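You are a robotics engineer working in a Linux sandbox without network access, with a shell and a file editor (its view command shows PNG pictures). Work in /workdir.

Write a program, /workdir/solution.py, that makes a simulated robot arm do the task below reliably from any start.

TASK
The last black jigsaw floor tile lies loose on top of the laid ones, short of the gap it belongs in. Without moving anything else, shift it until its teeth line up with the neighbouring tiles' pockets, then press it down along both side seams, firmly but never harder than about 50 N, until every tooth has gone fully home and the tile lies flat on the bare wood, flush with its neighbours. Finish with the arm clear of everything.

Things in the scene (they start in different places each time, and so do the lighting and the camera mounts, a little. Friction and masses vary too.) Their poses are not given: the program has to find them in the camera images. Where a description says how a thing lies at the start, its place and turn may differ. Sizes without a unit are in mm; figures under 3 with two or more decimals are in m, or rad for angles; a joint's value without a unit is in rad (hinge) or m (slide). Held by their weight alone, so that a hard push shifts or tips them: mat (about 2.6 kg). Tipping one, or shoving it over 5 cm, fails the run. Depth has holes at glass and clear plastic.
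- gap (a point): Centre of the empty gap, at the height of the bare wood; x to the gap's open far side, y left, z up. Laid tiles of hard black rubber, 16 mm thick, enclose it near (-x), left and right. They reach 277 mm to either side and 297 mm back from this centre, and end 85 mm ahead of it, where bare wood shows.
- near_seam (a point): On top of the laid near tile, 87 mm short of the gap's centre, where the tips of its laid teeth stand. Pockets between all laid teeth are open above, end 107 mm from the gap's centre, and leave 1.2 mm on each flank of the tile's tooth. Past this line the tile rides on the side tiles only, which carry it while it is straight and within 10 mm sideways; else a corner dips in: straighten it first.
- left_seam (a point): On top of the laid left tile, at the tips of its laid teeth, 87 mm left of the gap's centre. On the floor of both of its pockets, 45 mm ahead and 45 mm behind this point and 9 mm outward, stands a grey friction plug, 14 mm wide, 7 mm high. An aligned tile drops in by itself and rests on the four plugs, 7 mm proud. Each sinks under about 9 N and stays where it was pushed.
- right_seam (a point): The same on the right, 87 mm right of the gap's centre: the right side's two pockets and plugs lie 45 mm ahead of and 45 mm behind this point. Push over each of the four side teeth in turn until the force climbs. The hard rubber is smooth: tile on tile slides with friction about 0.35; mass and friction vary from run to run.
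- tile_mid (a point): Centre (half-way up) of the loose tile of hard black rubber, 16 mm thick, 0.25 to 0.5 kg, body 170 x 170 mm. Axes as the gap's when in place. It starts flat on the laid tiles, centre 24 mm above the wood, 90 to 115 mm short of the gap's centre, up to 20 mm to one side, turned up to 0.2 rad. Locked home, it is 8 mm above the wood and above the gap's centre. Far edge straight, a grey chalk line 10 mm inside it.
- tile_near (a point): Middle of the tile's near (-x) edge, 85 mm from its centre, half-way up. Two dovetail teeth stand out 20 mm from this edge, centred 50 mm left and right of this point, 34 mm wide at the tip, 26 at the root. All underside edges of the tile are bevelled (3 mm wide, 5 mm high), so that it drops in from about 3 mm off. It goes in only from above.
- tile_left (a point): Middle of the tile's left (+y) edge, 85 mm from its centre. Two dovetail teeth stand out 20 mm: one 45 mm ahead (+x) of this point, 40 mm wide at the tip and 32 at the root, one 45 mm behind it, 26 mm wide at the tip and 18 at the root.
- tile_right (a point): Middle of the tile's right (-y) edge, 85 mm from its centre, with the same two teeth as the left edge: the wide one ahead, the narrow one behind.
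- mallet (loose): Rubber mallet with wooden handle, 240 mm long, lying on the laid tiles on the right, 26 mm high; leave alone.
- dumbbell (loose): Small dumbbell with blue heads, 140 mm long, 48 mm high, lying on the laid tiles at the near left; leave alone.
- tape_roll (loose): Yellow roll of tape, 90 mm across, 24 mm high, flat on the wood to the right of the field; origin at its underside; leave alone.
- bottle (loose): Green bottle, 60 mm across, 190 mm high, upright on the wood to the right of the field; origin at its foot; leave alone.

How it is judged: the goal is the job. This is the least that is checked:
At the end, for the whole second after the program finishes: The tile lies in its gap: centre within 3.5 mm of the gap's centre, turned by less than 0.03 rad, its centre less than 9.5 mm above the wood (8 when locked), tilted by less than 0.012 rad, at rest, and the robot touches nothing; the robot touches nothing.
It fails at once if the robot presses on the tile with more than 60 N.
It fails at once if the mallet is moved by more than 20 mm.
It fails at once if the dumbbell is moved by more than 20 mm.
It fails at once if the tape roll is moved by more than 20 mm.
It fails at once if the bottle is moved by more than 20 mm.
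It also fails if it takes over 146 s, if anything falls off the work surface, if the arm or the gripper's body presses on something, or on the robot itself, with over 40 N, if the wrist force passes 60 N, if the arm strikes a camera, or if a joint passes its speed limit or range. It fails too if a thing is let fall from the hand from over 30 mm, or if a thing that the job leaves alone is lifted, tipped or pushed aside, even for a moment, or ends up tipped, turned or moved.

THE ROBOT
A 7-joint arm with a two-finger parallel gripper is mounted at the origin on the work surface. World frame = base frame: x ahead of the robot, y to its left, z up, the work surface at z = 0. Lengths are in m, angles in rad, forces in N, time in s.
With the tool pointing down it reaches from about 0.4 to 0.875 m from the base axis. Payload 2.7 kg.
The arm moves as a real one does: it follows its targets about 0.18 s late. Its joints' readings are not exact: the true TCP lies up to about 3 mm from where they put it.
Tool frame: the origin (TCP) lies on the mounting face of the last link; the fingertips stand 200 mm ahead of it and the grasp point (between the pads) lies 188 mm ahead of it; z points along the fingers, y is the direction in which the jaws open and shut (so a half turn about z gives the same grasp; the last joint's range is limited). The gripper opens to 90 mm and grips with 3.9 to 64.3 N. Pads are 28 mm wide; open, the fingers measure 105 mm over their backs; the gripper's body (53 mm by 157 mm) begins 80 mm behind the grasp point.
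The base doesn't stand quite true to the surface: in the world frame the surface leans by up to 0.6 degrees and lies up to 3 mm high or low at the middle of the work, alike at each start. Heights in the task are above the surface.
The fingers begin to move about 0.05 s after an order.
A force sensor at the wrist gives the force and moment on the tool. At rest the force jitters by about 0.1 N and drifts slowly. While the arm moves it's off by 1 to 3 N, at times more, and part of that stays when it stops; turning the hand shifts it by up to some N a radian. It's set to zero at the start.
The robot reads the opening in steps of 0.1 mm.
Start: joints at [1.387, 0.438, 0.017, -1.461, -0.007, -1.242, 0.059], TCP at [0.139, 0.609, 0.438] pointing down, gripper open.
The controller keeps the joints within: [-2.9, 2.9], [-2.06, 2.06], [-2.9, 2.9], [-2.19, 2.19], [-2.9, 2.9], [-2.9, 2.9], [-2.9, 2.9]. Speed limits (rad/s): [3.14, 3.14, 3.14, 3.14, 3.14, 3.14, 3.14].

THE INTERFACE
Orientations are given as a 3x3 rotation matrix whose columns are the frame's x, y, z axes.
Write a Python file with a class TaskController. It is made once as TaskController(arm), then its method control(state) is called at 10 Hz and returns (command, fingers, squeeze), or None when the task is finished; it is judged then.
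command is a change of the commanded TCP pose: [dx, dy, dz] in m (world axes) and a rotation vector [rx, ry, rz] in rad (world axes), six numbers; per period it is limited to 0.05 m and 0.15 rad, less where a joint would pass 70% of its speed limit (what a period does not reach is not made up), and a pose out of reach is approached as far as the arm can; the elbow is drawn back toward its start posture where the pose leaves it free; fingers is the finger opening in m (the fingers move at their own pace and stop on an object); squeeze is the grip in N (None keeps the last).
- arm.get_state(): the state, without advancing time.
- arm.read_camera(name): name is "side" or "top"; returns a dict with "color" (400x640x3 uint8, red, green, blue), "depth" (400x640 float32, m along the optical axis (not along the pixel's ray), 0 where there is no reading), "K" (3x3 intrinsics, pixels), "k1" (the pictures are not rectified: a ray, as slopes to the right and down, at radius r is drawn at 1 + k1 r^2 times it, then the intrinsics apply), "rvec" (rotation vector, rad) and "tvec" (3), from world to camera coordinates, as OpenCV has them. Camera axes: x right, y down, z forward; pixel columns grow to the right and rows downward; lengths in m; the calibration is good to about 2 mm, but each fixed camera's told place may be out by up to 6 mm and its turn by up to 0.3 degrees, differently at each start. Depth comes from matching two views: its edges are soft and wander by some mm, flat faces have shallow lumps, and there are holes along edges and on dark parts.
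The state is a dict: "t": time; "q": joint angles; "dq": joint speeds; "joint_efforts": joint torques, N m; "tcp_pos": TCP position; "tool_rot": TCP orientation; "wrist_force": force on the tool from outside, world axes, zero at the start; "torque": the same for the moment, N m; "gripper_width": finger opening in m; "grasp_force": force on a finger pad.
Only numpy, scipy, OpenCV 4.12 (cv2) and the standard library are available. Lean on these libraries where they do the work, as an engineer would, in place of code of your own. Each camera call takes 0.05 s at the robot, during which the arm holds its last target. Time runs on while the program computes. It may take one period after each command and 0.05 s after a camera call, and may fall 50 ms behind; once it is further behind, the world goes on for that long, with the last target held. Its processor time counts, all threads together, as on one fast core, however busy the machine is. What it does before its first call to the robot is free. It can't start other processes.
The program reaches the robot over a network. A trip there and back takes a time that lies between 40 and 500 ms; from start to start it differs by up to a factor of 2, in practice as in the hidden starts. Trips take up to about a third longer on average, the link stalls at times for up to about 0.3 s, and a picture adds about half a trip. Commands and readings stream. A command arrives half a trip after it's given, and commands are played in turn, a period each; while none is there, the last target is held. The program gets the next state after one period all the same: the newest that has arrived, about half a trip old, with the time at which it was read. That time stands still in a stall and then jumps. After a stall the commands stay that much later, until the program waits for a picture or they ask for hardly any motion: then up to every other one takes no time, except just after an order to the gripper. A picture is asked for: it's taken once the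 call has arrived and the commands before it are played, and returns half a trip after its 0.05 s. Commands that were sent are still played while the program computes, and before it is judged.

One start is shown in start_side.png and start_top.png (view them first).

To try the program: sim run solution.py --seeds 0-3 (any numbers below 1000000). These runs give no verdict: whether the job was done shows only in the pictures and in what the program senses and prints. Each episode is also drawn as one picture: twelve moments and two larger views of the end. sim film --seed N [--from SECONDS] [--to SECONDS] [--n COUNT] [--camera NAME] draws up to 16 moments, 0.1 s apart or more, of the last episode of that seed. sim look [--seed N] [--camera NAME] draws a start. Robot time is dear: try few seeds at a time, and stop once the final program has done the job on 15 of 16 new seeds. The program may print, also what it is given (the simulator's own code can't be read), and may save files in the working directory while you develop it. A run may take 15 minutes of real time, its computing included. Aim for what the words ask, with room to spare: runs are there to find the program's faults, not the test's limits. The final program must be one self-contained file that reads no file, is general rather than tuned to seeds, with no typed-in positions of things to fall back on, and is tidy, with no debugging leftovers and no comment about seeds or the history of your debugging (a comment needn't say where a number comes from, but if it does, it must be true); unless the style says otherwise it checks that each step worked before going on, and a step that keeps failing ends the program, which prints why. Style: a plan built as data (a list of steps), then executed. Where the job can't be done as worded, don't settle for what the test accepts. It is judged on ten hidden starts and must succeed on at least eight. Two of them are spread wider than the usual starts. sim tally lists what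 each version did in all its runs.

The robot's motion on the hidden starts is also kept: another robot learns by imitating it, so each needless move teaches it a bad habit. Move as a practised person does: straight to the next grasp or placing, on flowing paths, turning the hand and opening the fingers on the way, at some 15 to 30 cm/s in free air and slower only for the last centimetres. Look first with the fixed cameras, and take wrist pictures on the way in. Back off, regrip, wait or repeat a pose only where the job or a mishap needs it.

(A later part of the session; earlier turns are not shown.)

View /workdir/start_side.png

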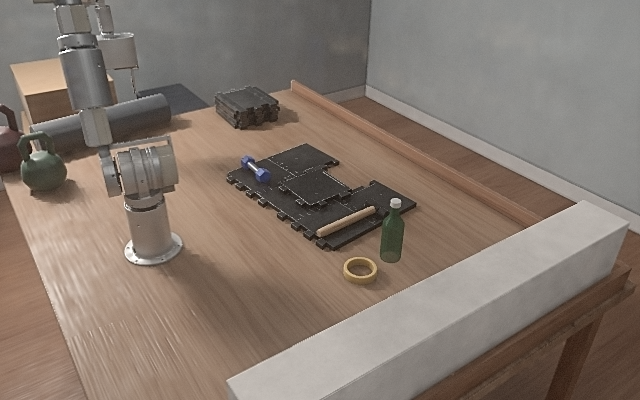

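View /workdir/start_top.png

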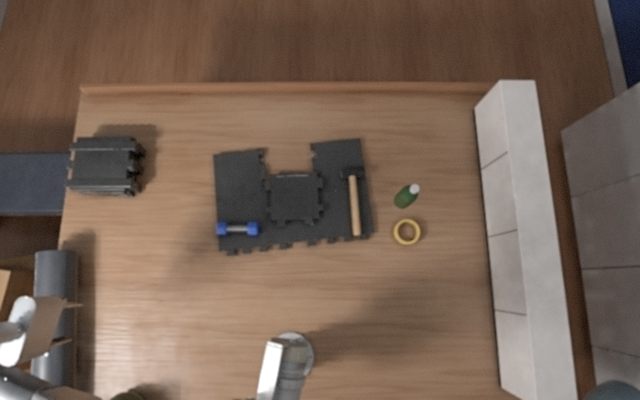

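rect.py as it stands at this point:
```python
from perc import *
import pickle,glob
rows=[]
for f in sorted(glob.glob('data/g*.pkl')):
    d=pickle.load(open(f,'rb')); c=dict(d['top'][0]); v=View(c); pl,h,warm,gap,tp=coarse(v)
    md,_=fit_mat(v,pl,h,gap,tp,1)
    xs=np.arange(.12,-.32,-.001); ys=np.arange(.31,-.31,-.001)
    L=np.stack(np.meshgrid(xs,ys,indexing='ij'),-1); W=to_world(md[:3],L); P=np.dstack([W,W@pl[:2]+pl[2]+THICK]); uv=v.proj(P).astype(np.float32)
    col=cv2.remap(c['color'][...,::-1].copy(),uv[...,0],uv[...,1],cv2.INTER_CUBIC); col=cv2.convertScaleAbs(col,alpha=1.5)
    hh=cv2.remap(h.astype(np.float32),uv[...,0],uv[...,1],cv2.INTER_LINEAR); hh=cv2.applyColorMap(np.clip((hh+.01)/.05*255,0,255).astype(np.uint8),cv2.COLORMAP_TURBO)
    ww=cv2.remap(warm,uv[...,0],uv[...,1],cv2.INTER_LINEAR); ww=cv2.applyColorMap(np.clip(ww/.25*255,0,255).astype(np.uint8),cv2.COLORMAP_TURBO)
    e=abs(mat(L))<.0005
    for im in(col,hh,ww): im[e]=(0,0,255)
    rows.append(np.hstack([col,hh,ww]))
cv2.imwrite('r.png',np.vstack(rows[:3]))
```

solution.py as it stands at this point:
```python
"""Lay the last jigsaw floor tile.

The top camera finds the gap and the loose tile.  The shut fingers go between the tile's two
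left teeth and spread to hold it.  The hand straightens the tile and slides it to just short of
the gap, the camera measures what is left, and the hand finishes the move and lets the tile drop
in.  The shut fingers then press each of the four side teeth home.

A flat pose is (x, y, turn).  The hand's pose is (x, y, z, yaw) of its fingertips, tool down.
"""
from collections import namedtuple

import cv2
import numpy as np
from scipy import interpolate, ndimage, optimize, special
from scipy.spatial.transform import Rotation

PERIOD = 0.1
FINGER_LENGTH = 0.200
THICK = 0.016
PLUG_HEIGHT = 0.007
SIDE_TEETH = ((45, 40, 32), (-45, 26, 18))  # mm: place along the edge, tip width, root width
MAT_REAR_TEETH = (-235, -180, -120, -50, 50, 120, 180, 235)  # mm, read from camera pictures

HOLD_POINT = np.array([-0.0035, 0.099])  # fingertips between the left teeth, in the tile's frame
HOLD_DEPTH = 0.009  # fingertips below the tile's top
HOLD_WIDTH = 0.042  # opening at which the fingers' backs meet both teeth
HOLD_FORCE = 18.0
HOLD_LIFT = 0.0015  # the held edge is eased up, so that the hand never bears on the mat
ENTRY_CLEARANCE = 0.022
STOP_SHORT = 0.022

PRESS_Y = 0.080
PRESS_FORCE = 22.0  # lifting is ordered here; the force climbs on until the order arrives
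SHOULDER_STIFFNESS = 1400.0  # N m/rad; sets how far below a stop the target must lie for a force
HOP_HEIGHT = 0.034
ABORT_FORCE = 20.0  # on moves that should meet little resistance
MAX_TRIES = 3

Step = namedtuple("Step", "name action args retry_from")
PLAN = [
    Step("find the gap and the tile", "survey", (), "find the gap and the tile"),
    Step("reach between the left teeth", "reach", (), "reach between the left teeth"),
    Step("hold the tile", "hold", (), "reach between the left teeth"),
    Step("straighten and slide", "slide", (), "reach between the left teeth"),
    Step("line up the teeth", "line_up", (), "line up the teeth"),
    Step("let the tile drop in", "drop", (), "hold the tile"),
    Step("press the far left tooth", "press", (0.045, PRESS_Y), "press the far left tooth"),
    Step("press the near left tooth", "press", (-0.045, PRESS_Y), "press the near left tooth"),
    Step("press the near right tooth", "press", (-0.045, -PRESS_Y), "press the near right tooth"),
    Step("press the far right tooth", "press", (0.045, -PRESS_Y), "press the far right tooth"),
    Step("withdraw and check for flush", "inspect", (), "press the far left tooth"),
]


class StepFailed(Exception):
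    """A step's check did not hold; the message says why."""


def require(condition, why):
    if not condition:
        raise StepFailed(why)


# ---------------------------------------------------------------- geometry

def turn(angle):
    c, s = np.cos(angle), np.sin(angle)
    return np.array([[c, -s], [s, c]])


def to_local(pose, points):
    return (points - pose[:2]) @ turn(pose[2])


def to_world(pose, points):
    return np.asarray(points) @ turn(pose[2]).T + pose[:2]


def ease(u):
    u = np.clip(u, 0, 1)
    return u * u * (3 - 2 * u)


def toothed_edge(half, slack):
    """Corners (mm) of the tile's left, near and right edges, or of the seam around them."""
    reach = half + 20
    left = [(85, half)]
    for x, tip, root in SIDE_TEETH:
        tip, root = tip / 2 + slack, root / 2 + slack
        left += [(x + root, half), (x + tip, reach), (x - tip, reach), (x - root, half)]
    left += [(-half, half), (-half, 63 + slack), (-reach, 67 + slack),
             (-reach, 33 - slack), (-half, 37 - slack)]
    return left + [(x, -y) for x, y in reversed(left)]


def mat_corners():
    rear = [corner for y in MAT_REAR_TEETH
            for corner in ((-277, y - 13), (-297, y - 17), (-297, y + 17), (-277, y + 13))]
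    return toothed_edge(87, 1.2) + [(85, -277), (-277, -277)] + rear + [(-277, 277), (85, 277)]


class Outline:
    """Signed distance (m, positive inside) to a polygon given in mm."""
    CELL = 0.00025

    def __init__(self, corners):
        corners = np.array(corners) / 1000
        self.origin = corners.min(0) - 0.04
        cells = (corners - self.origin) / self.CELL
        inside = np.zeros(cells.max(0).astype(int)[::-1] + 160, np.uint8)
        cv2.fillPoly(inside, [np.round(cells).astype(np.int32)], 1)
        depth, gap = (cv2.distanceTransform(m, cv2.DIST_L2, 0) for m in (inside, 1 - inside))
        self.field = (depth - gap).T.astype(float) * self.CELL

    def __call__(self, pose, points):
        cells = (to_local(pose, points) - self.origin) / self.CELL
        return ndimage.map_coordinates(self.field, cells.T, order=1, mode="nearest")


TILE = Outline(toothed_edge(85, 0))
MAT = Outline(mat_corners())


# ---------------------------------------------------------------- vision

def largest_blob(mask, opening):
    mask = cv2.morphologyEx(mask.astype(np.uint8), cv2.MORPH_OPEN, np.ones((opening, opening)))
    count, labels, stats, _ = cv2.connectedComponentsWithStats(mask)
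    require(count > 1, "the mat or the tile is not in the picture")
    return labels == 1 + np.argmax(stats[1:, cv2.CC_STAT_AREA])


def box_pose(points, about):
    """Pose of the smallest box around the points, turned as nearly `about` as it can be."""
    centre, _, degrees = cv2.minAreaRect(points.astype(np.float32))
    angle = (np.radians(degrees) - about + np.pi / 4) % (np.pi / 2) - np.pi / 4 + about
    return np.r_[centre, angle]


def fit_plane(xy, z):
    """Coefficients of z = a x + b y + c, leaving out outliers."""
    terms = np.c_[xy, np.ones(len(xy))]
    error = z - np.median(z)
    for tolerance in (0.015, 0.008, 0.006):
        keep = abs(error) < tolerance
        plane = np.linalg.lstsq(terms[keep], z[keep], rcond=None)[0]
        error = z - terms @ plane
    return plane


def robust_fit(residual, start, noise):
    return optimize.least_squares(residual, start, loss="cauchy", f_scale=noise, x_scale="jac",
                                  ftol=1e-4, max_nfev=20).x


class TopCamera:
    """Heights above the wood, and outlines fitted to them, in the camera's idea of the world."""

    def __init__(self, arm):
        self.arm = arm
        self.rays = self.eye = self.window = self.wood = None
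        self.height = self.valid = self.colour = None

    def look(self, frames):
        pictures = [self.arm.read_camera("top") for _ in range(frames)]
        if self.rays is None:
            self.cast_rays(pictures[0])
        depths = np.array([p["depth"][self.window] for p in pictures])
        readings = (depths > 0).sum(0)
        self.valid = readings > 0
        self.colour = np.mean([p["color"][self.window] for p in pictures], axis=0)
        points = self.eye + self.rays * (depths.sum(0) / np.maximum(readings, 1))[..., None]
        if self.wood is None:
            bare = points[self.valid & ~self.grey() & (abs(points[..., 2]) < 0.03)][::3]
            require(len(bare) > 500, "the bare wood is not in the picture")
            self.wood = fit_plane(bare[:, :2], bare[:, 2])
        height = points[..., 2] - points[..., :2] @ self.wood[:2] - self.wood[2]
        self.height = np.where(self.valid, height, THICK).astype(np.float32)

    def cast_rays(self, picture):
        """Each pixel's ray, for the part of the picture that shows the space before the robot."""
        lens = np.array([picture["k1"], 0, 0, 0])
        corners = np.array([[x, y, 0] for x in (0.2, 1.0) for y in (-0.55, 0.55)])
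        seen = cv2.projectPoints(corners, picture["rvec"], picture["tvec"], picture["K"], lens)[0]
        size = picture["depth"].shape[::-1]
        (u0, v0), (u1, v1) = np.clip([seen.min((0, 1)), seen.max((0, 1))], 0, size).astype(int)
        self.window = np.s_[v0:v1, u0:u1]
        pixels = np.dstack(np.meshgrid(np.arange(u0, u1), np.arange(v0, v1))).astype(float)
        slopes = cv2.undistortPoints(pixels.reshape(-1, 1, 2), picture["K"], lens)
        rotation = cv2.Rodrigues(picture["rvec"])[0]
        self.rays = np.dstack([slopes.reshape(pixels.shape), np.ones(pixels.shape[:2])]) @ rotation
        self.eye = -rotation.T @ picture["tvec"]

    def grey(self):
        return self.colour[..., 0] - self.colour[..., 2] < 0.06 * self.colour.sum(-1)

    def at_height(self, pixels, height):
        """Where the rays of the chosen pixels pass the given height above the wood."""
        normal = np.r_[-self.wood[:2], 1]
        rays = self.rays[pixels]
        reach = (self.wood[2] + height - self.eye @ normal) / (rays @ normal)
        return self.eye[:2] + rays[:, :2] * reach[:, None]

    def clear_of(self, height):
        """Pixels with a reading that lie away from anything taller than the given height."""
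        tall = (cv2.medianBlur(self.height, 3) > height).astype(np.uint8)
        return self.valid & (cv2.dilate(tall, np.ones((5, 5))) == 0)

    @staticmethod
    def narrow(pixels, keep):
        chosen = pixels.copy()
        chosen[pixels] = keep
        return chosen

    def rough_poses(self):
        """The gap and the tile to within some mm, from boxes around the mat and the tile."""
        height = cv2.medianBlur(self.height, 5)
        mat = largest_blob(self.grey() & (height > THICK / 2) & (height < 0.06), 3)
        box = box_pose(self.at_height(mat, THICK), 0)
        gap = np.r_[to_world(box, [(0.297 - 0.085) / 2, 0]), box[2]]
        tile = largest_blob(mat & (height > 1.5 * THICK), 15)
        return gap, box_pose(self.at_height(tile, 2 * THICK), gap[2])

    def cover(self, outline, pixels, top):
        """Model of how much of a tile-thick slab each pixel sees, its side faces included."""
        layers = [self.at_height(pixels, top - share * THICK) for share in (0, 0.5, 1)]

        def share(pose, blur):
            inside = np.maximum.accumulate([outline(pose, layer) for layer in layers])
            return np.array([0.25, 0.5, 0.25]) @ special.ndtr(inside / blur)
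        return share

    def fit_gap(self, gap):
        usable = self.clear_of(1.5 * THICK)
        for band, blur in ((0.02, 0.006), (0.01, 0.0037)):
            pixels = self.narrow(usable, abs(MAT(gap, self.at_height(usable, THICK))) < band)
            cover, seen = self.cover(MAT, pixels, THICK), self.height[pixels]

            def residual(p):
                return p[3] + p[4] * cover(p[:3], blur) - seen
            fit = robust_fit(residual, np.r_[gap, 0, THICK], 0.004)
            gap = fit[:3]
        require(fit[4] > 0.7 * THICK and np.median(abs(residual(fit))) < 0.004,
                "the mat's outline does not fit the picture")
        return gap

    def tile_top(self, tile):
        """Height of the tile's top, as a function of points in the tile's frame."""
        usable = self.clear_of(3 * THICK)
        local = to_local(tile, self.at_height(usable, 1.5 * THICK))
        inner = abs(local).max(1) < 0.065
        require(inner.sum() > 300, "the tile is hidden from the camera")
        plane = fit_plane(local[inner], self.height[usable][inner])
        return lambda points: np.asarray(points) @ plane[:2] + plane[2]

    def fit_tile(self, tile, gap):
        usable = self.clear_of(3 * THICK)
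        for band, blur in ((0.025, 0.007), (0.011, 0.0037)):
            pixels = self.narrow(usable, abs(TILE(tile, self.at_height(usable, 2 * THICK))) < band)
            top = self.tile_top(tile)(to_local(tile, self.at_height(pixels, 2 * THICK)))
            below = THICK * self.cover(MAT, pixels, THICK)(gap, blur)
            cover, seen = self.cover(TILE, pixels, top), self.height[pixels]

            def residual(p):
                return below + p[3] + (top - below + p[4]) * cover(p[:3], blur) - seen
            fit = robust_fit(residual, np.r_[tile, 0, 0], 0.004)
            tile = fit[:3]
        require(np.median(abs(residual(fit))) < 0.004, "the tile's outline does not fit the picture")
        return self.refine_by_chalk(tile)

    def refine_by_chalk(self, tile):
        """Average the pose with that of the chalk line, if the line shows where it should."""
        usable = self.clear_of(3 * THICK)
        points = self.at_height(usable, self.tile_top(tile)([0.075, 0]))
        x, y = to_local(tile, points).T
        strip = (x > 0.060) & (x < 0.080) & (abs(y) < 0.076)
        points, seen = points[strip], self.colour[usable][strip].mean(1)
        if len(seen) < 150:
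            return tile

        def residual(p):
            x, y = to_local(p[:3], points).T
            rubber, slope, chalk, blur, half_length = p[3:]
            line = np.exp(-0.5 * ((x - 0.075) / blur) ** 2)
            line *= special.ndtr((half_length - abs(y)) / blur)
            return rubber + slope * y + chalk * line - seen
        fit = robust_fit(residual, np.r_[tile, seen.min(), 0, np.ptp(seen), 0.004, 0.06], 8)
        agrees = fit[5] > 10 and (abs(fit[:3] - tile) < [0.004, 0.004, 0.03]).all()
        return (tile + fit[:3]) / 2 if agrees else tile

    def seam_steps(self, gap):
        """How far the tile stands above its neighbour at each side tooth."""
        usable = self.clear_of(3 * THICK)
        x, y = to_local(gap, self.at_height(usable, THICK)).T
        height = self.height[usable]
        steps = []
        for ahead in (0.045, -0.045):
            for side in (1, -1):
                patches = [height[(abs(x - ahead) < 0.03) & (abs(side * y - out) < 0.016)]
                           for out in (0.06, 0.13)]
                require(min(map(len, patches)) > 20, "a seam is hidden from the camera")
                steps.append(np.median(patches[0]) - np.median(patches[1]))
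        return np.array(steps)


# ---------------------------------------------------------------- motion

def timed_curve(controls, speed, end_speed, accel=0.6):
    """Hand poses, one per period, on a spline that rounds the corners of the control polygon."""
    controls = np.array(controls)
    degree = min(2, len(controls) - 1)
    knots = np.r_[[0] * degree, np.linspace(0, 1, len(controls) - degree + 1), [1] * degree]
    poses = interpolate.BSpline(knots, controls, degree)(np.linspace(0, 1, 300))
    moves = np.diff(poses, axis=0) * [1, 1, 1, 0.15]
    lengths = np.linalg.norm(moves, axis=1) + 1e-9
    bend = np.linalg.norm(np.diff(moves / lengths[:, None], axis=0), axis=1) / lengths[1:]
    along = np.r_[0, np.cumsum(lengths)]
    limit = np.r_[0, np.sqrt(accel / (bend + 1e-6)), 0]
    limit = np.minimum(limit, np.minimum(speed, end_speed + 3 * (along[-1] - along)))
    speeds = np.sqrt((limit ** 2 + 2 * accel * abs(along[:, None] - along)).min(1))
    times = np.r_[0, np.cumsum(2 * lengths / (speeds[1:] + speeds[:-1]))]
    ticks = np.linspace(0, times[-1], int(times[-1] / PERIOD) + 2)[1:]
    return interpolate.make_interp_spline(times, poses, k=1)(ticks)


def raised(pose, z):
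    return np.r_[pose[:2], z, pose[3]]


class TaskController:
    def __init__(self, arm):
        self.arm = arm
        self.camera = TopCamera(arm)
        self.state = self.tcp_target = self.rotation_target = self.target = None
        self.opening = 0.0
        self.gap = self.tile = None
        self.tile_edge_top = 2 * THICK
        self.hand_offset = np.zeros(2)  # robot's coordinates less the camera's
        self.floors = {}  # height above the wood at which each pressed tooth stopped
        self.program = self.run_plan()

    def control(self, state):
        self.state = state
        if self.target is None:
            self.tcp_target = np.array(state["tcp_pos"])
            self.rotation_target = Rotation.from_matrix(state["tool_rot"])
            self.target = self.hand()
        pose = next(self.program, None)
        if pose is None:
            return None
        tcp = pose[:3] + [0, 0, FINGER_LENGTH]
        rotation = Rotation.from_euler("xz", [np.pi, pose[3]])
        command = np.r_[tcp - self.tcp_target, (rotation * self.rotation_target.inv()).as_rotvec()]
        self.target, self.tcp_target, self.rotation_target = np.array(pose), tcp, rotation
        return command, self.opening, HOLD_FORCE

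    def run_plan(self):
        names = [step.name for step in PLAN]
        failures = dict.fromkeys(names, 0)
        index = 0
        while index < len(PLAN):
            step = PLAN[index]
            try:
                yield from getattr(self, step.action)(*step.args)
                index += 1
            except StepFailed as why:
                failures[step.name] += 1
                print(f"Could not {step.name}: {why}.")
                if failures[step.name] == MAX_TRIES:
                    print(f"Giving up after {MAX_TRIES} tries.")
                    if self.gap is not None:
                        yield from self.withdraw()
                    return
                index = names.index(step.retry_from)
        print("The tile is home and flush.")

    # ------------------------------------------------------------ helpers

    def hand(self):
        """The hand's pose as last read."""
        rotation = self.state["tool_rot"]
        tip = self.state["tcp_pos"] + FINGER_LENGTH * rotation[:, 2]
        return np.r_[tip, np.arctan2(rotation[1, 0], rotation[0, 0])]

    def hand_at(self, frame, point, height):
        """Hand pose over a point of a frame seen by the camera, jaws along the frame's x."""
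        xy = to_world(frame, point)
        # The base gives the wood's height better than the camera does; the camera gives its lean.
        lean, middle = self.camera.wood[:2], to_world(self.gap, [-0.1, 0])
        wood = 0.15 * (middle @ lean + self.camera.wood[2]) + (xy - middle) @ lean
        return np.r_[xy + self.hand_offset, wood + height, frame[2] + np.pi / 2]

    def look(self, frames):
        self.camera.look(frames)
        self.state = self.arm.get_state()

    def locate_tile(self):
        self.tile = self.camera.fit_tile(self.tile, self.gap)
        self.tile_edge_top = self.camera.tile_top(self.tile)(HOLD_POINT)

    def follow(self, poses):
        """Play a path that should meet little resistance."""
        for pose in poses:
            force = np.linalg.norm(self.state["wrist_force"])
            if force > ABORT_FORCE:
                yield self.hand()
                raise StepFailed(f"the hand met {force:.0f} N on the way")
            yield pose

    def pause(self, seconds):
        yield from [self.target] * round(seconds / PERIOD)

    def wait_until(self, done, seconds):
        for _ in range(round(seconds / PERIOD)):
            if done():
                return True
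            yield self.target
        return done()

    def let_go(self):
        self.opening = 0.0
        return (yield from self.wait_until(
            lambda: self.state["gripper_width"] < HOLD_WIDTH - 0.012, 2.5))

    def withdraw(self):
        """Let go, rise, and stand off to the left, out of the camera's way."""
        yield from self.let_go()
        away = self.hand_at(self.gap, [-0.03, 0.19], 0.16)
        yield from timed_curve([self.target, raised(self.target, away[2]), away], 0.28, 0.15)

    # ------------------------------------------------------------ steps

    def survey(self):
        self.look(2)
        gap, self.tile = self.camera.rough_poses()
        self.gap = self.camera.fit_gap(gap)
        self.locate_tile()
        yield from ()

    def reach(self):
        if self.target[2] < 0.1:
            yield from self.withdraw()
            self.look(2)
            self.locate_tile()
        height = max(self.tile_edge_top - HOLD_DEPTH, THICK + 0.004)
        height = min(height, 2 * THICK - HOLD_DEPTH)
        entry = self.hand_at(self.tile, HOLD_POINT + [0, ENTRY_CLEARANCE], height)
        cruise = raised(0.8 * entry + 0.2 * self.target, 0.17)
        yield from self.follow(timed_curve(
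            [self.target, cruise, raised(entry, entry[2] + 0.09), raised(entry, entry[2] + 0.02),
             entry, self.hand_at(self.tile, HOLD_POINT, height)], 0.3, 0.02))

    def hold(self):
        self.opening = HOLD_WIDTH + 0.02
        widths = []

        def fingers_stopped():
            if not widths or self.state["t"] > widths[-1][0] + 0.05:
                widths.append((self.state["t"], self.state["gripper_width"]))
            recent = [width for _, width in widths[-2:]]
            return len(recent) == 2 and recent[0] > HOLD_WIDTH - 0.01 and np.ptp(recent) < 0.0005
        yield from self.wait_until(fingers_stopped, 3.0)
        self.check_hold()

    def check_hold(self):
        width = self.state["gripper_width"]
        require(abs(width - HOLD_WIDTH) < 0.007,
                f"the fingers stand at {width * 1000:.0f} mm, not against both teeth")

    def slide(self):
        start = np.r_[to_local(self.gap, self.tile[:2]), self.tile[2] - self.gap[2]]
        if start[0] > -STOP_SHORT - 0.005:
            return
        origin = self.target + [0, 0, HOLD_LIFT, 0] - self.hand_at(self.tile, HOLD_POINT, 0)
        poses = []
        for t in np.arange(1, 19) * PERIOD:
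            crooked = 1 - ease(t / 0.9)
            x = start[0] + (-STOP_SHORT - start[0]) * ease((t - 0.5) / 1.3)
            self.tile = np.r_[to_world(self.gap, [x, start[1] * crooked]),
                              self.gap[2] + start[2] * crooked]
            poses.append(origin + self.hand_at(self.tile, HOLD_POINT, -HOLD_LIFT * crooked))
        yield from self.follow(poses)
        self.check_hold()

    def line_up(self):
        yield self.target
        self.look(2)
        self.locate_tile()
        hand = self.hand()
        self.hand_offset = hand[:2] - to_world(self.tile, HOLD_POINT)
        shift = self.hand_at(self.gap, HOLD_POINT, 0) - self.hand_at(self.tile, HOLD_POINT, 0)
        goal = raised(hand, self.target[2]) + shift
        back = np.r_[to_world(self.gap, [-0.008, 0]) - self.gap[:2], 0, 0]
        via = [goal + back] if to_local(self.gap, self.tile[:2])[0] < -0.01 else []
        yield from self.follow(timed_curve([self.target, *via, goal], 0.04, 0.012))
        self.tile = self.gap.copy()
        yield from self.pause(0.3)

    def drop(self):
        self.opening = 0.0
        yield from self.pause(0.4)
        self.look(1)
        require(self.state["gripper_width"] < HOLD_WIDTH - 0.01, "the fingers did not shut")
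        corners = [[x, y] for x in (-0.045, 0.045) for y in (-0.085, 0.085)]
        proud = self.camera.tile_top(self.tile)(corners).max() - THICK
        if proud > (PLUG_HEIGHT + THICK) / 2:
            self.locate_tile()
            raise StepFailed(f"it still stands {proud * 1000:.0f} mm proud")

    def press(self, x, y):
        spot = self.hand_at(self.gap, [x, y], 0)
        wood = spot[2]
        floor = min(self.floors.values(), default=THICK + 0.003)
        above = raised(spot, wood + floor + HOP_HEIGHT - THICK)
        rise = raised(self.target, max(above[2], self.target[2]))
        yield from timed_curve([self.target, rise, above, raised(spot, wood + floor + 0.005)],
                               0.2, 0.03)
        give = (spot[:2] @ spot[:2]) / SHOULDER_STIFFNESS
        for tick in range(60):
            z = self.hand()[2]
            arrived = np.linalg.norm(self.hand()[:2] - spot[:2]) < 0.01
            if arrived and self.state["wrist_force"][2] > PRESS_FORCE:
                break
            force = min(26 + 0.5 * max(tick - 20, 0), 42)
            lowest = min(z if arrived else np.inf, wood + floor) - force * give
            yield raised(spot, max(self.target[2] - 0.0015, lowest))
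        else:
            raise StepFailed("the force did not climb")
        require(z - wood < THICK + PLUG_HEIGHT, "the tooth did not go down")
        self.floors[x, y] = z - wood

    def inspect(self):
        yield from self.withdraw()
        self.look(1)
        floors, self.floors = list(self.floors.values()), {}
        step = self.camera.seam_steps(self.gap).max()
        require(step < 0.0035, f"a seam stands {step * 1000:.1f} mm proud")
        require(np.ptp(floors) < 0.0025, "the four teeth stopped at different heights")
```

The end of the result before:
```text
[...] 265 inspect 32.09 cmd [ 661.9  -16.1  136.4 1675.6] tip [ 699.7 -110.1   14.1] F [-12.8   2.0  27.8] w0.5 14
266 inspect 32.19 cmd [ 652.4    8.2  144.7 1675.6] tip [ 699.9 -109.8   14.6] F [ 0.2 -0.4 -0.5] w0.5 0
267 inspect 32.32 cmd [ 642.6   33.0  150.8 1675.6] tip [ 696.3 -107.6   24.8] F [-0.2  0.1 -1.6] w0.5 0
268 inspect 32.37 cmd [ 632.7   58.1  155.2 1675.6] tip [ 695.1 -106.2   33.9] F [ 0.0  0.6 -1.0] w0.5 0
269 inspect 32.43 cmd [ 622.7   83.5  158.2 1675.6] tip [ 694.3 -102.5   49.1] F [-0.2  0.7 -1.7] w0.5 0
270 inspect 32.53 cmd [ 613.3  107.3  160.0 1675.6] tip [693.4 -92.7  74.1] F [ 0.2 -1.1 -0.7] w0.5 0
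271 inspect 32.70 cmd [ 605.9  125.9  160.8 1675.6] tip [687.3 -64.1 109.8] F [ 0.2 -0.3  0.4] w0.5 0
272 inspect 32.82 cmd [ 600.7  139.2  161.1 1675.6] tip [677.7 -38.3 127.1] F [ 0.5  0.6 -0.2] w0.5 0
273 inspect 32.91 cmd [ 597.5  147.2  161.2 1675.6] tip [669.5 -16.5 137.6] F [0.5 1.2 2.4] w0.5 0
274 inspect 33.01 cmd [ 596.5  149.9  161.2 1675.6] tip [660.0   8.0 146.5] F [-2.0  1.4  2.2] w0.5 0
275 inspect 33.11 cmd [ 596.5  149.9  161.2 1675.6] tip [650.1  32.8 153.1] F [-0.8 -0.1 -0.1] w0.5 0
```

```bash
cd /workdir; python3 - <<'E'
s=open('solution.py').read()
a=s.index('    def press(self'); b=s.index('    def inspect(')
s=s[:a]+'''    def press(self, x, y):
        spot = self.hand_at(self.gap, [x, y], 0)
        wood = spot[2]
        floor = wood + min(self.floors.values(), default=THICK + 0.003)
        start = raised(self.target, max(self.target[2], self.hand()[2]))
        hop = max(floor + HOP_HEIGHT, start[2])
        yield from timed_curve([start, raised(start, (start[2] + hop) / 2), raised(start, hop),
                                raised(spot, hop), raised(spot, floor + 0.005)], 0.2, 0.03)
        # The arm gives like a spring, so the target's depth below the fingertips bounds the force.
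        lead = PRESS_FORCE * (spot[:2] @ spot[:2]) / SHOULDER_STIFFNESS
        earlier = self.state
        for _ in range(50):
            hand, force = self.hand(), self.state["wrist_force"][2]
            if np.linalg.norm(hand[:2] - spot[:2]) < 0.01:
                floor = min(floor, hand[2])
                elapsed = self.state["t"] - earlier["t"]
                sunk = earlier["tcp_pos"][2] - self.state["tcp_pos"][2]
                if force > PRESS_LIMIT or (force > PRESS_FORCE and sunk < 0.0015 * elapsed):
                    break
            earlier = self.state
            yield raised(spot, np.clip(floor - lead, self.target[2] - 0.0015, self.target[2] - 0.0001))
        else:
            raise StepFailed("the force did not climb")
        require(hand[2] - wood < THICK + PLUG_HEIGHT, "the tooth did not go down")
        self.floors[x, y] = hand[2] - wood

'''+s[b:]
s=s.replace('''PRESS_FORCE = 22.0  # lifting is ordered here; the force climbs on until the order arrives
''','''PRESS_FORCE = 23.0  # a tooth that stands still under this is home; the force climbs on a little
PRESS_LIMIT = 32.0  # lifting is ordered here in any case
''')
s=s.replace('HOP_HEIGHT = 0.034','HOP_HEIGHT = 0.020  # above the laid tiles, from tooth to tooth')
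s=s.replace('''ABORT_FORCE = 20.0  # on moves that should meet little resistance''','''ABORT_FORCE = np.array([15.0, 15.0, 35.0])  # on moves that should meet little resistance''')
s=s.replace('''            force = np.linalg.norm(self.state["wrist_force"])
            if force > ABORT_FORCE:
                yield self.hand()
                raise StepFailed(f"the hand met {force:.0f} N on the way")''','''            force = self.state["wrist_force"]
            if (abs(force) > ABORT_FORCE).any():
                yield self.hand()
                raise StepFailed(f"the hand met {np.linalg.norm(force):.0f} N on the way")''')
s=s.replace('''        widths = []

''','''        yield from self.pause(0.4)
        for _ in range(3):
            yield self.target + [0, 0, HOLD_LIFT / 3, 0]
        widths = []

''')
s=s.replace("self.target + [0, 0, HOLD_LIFT, 0] - self.hand_at","self.target - self.hand_at").replace("-HOLD_LIFT * crooked","0").replace("HOLD_LIFT = 0.0015","HOLD_LIFT = 0.002").replace("HOLD_DEPTH = 0.009","HOLD_DEPTH = 0.0095")
s=s.replace("(-0.55, 0.55)","(-0.62, 0.62)")
open('solution.py','w').write(s)
E
cat > audit.py <<'E'

_PLAN=PLAN
_aud=[(.045,.08),(.045,.125),(-.045,.125),(-.045,.08),(-.045,-.08),(-.045,-.125),(.045,-.125),(.045,-.08)]
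PLAN=PLAN[:-1]+[Step('a%d'%i,'press',p,'a%d'%i) for i,p in enumerate(_aud)]+[Step('w','withdraw',(),'w')]
E
cat > presses.py <<'E'
import pickle,sys,numpy as np
for f in sys.argv[1:]:
    log=pickle.load(open(f,'rb'))[0]; seg=[]; out=[]
    for tag,st,p in log+[('',None,0)]:
        F=st['wrist_force'][2] if st else 0
        if F>4: seg.append((tag,F,(st['tcp_pos']+.2*st['tool_rot'][:,2])[2]*1e3,st['t']))
        elif seg:
            out.append('%s %.0fN z %.2f>%.2f %.1fs'%(seg[0][0][:2],max(s[1] for s in seg),seg[0][2],min(s[2] for s in seg),seg[-1][3]-seg[0][3])); seg=[]
    print(f,' | '.join(out))
E
cat solution.py audit.py devtail.py > dev.py; sim run dev.py --seeds 2-2;  python3 presses.py $(ls -t data/r*.pkl|head -1)
python3 - <<'E'
import pickle,glob,numpy as np, solution as S
np.set_printoptions(precision=3,suppress=True,linewidth=160)
class A:
    def __init__(s,p): s.p=list(p)
    def read_camera(s,n): return s.p.pop(0)
rf=S.robust_fit
def spy(r,x,n):
    y=rf(r,x,n); spy.l=(x,y); return y
S.robust_fit=spy
for f in sorted(glob.glob('data/g*.pkl')):
    d=pickle.load(open(f,'rb')); c=S.TopCamera(A(d['top'])); c.look(2); g,t=c.rough_poses(); g=c.fit_gap(g); t=c.fit_tile(t,g)
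    w=(c.colour[...,0]-c.colour[...,2])/c.colour.sum(-1); h=c.height
    x,y=spy.l; print(f,(y-x)[:3]*1e3,y[3:],np.percentile(w[abs(h-.016)<.002],[50,80]),np.percentile(w[abs(h)<.002],[5,50]))
E
```

```text
seed 2: ran (52.35 s, 0.26 s of it while the program computed)
  peaks (forces smoothed over 0.04 s; joint_speed as a share of its limit): {'wrist_N': 40.37, 'joint_speed': 0.19}
  printed:
          tile rel [-100.3    9. ] -173.6 top 31.0
      1.3 survey 
      5.3 reach 
      6.4 hold w 43.4 gf 17.9 z 23.0
      8.3 slide 
          tile rel [-20.6  -0.6] -24.7 top 33.9
     11.1 line_up off [-3.6  1.4] err [ 8.7 -1.  -0.8  7.5] F [-1.  -0.3 -1.2]
     12.4 drop tops [23.5 23.4 22.2 22.1]
     16.3 press floor 15.93
     20.2 press floor 14.91
     23.4 press floor 15.18
     26.3 press floor 14.14
     29.6 press floor 13.84
     32.3 press floor 13.77
     35.0 press floor 14.13
     37.5 press floor 14.22
     40.6 press floor 14.25
     43.1 press floor 14.31
     46.0 press floor 13.97
     48.6 press floor 13.93
     50.4 withdraw 
    The tile is home and flush.
    data/r99083.pkl
seed 2 drawn, picture: /workdir/pics/film_20_2.png
1 run
data/r99083.pkl pr 26N z 20.84>16.49 2.2s | pr 26N z 21.17>15.71 2.2s | pr 35N z 20.71>15.04 1.4s | pr 31N z 15.98>13.95 1.2s | pr 28N z 15.92>14.44 1.0s | pr 30N z 14.78>14.59 1.1s | pr 36N z 15.26>15.10 1.0s | pr 39N z 15.14>14.92 0.9s | pr 36N z 15.16>14.25 1.1s | pr 34N z 14.21>14.07 0.8s | pr 34N z 13.74>13.51 1.1s | pr 36N z 13.90>13.69 1.1s
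data/g2587.pkl [-1.021 -0.377 18.038] [68.559  3.744 38.873  0.004  0.061] [0.005 0.037] [0.128 0.158]
data/g27431.pkl [-0.561 -1.386 -5.987] [67.931 19.027 28.657  0.004  0.061] [0.005 0.048] [0.112 0.149]
data/g34790.pkl [0.149 0.798 0.249] [ 85.38  104.427  19.885   0.004   0.06 ] [0.025 0.054] [0.118 0.158]
data/g38188.pkl [ 0.227 -0.769  0.402] [ 62.492 -19.189  29.78    0.004   0.061] [0.028 0.055] [0.138 0.154]
data/g43519.pkl [-0.044 -0.67  -6.86 ] [69.345  1.538 28.013  0.004  0.062] [0.013 0.074] [0.094 0.152]
data/g53112.pkl [-0.63  -1.159  1.385] [61.798 38.472 28.369  0.004  0.06 ] [0.009 0.086] [0.103 0.147]
data/g60388.pkl [ 0.247  1.349 -1.518] [ 67.843 -17.646  33.861   0.004   0.06 ] [0.005 0.046] [0.131 0.159]
data/g62300.pkl [-1.16  -0.517  6.401] [75.004 77.486 26.676  0.004  0.062] [0.004 0.043] [0.11  0.162]
data/g64992.pkl [  0.523  -6.337 -12.614] [ 64.261 -44.34   29.579   0.004   0.053] [0.022 0.064] [0.108 0.145]
data/g65910.pkl [-0.225  0.431 -0.282] [89.019 69.402 34.481  0.004  0.06 ] [0.007 0.066] [0.126 0.153]
data/g72710.pkl [ 0.377  0.192 -2.647] [67.473  3.252 30.924  0.004  0.062] [0.003 0.035] [0.112 0.153]
data/g88772.pkl [-0.639  0.046 10.341] [65.257 52.629 32.55   0.004  0.061] [0.011 0.064] [0.132 0.164]
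data/g9114.pkl [0.368 0.233 8.807] [63.625 75.277 32.044  0.004  0.059] [0.    0.032] [0.068 0.145]
data/g94088.pkl [-0.794  2.213  1.104] [ 92.775 170.164  14.063   0.003   0.062] [0.012 0.041] [0.105 0.15 ]
data/g94420.pkl [-0.487 -4.898 17.004] [64.453 29.189 32.936  0.004  0.055] [0.    0.077] [0.116 0.155]
data/g96992.pkl [-0.733 -2.218  1.415] [60.714 -0.038 32.434  0.004  0.061] [0.003 0.041] [0.124 0.155]
```

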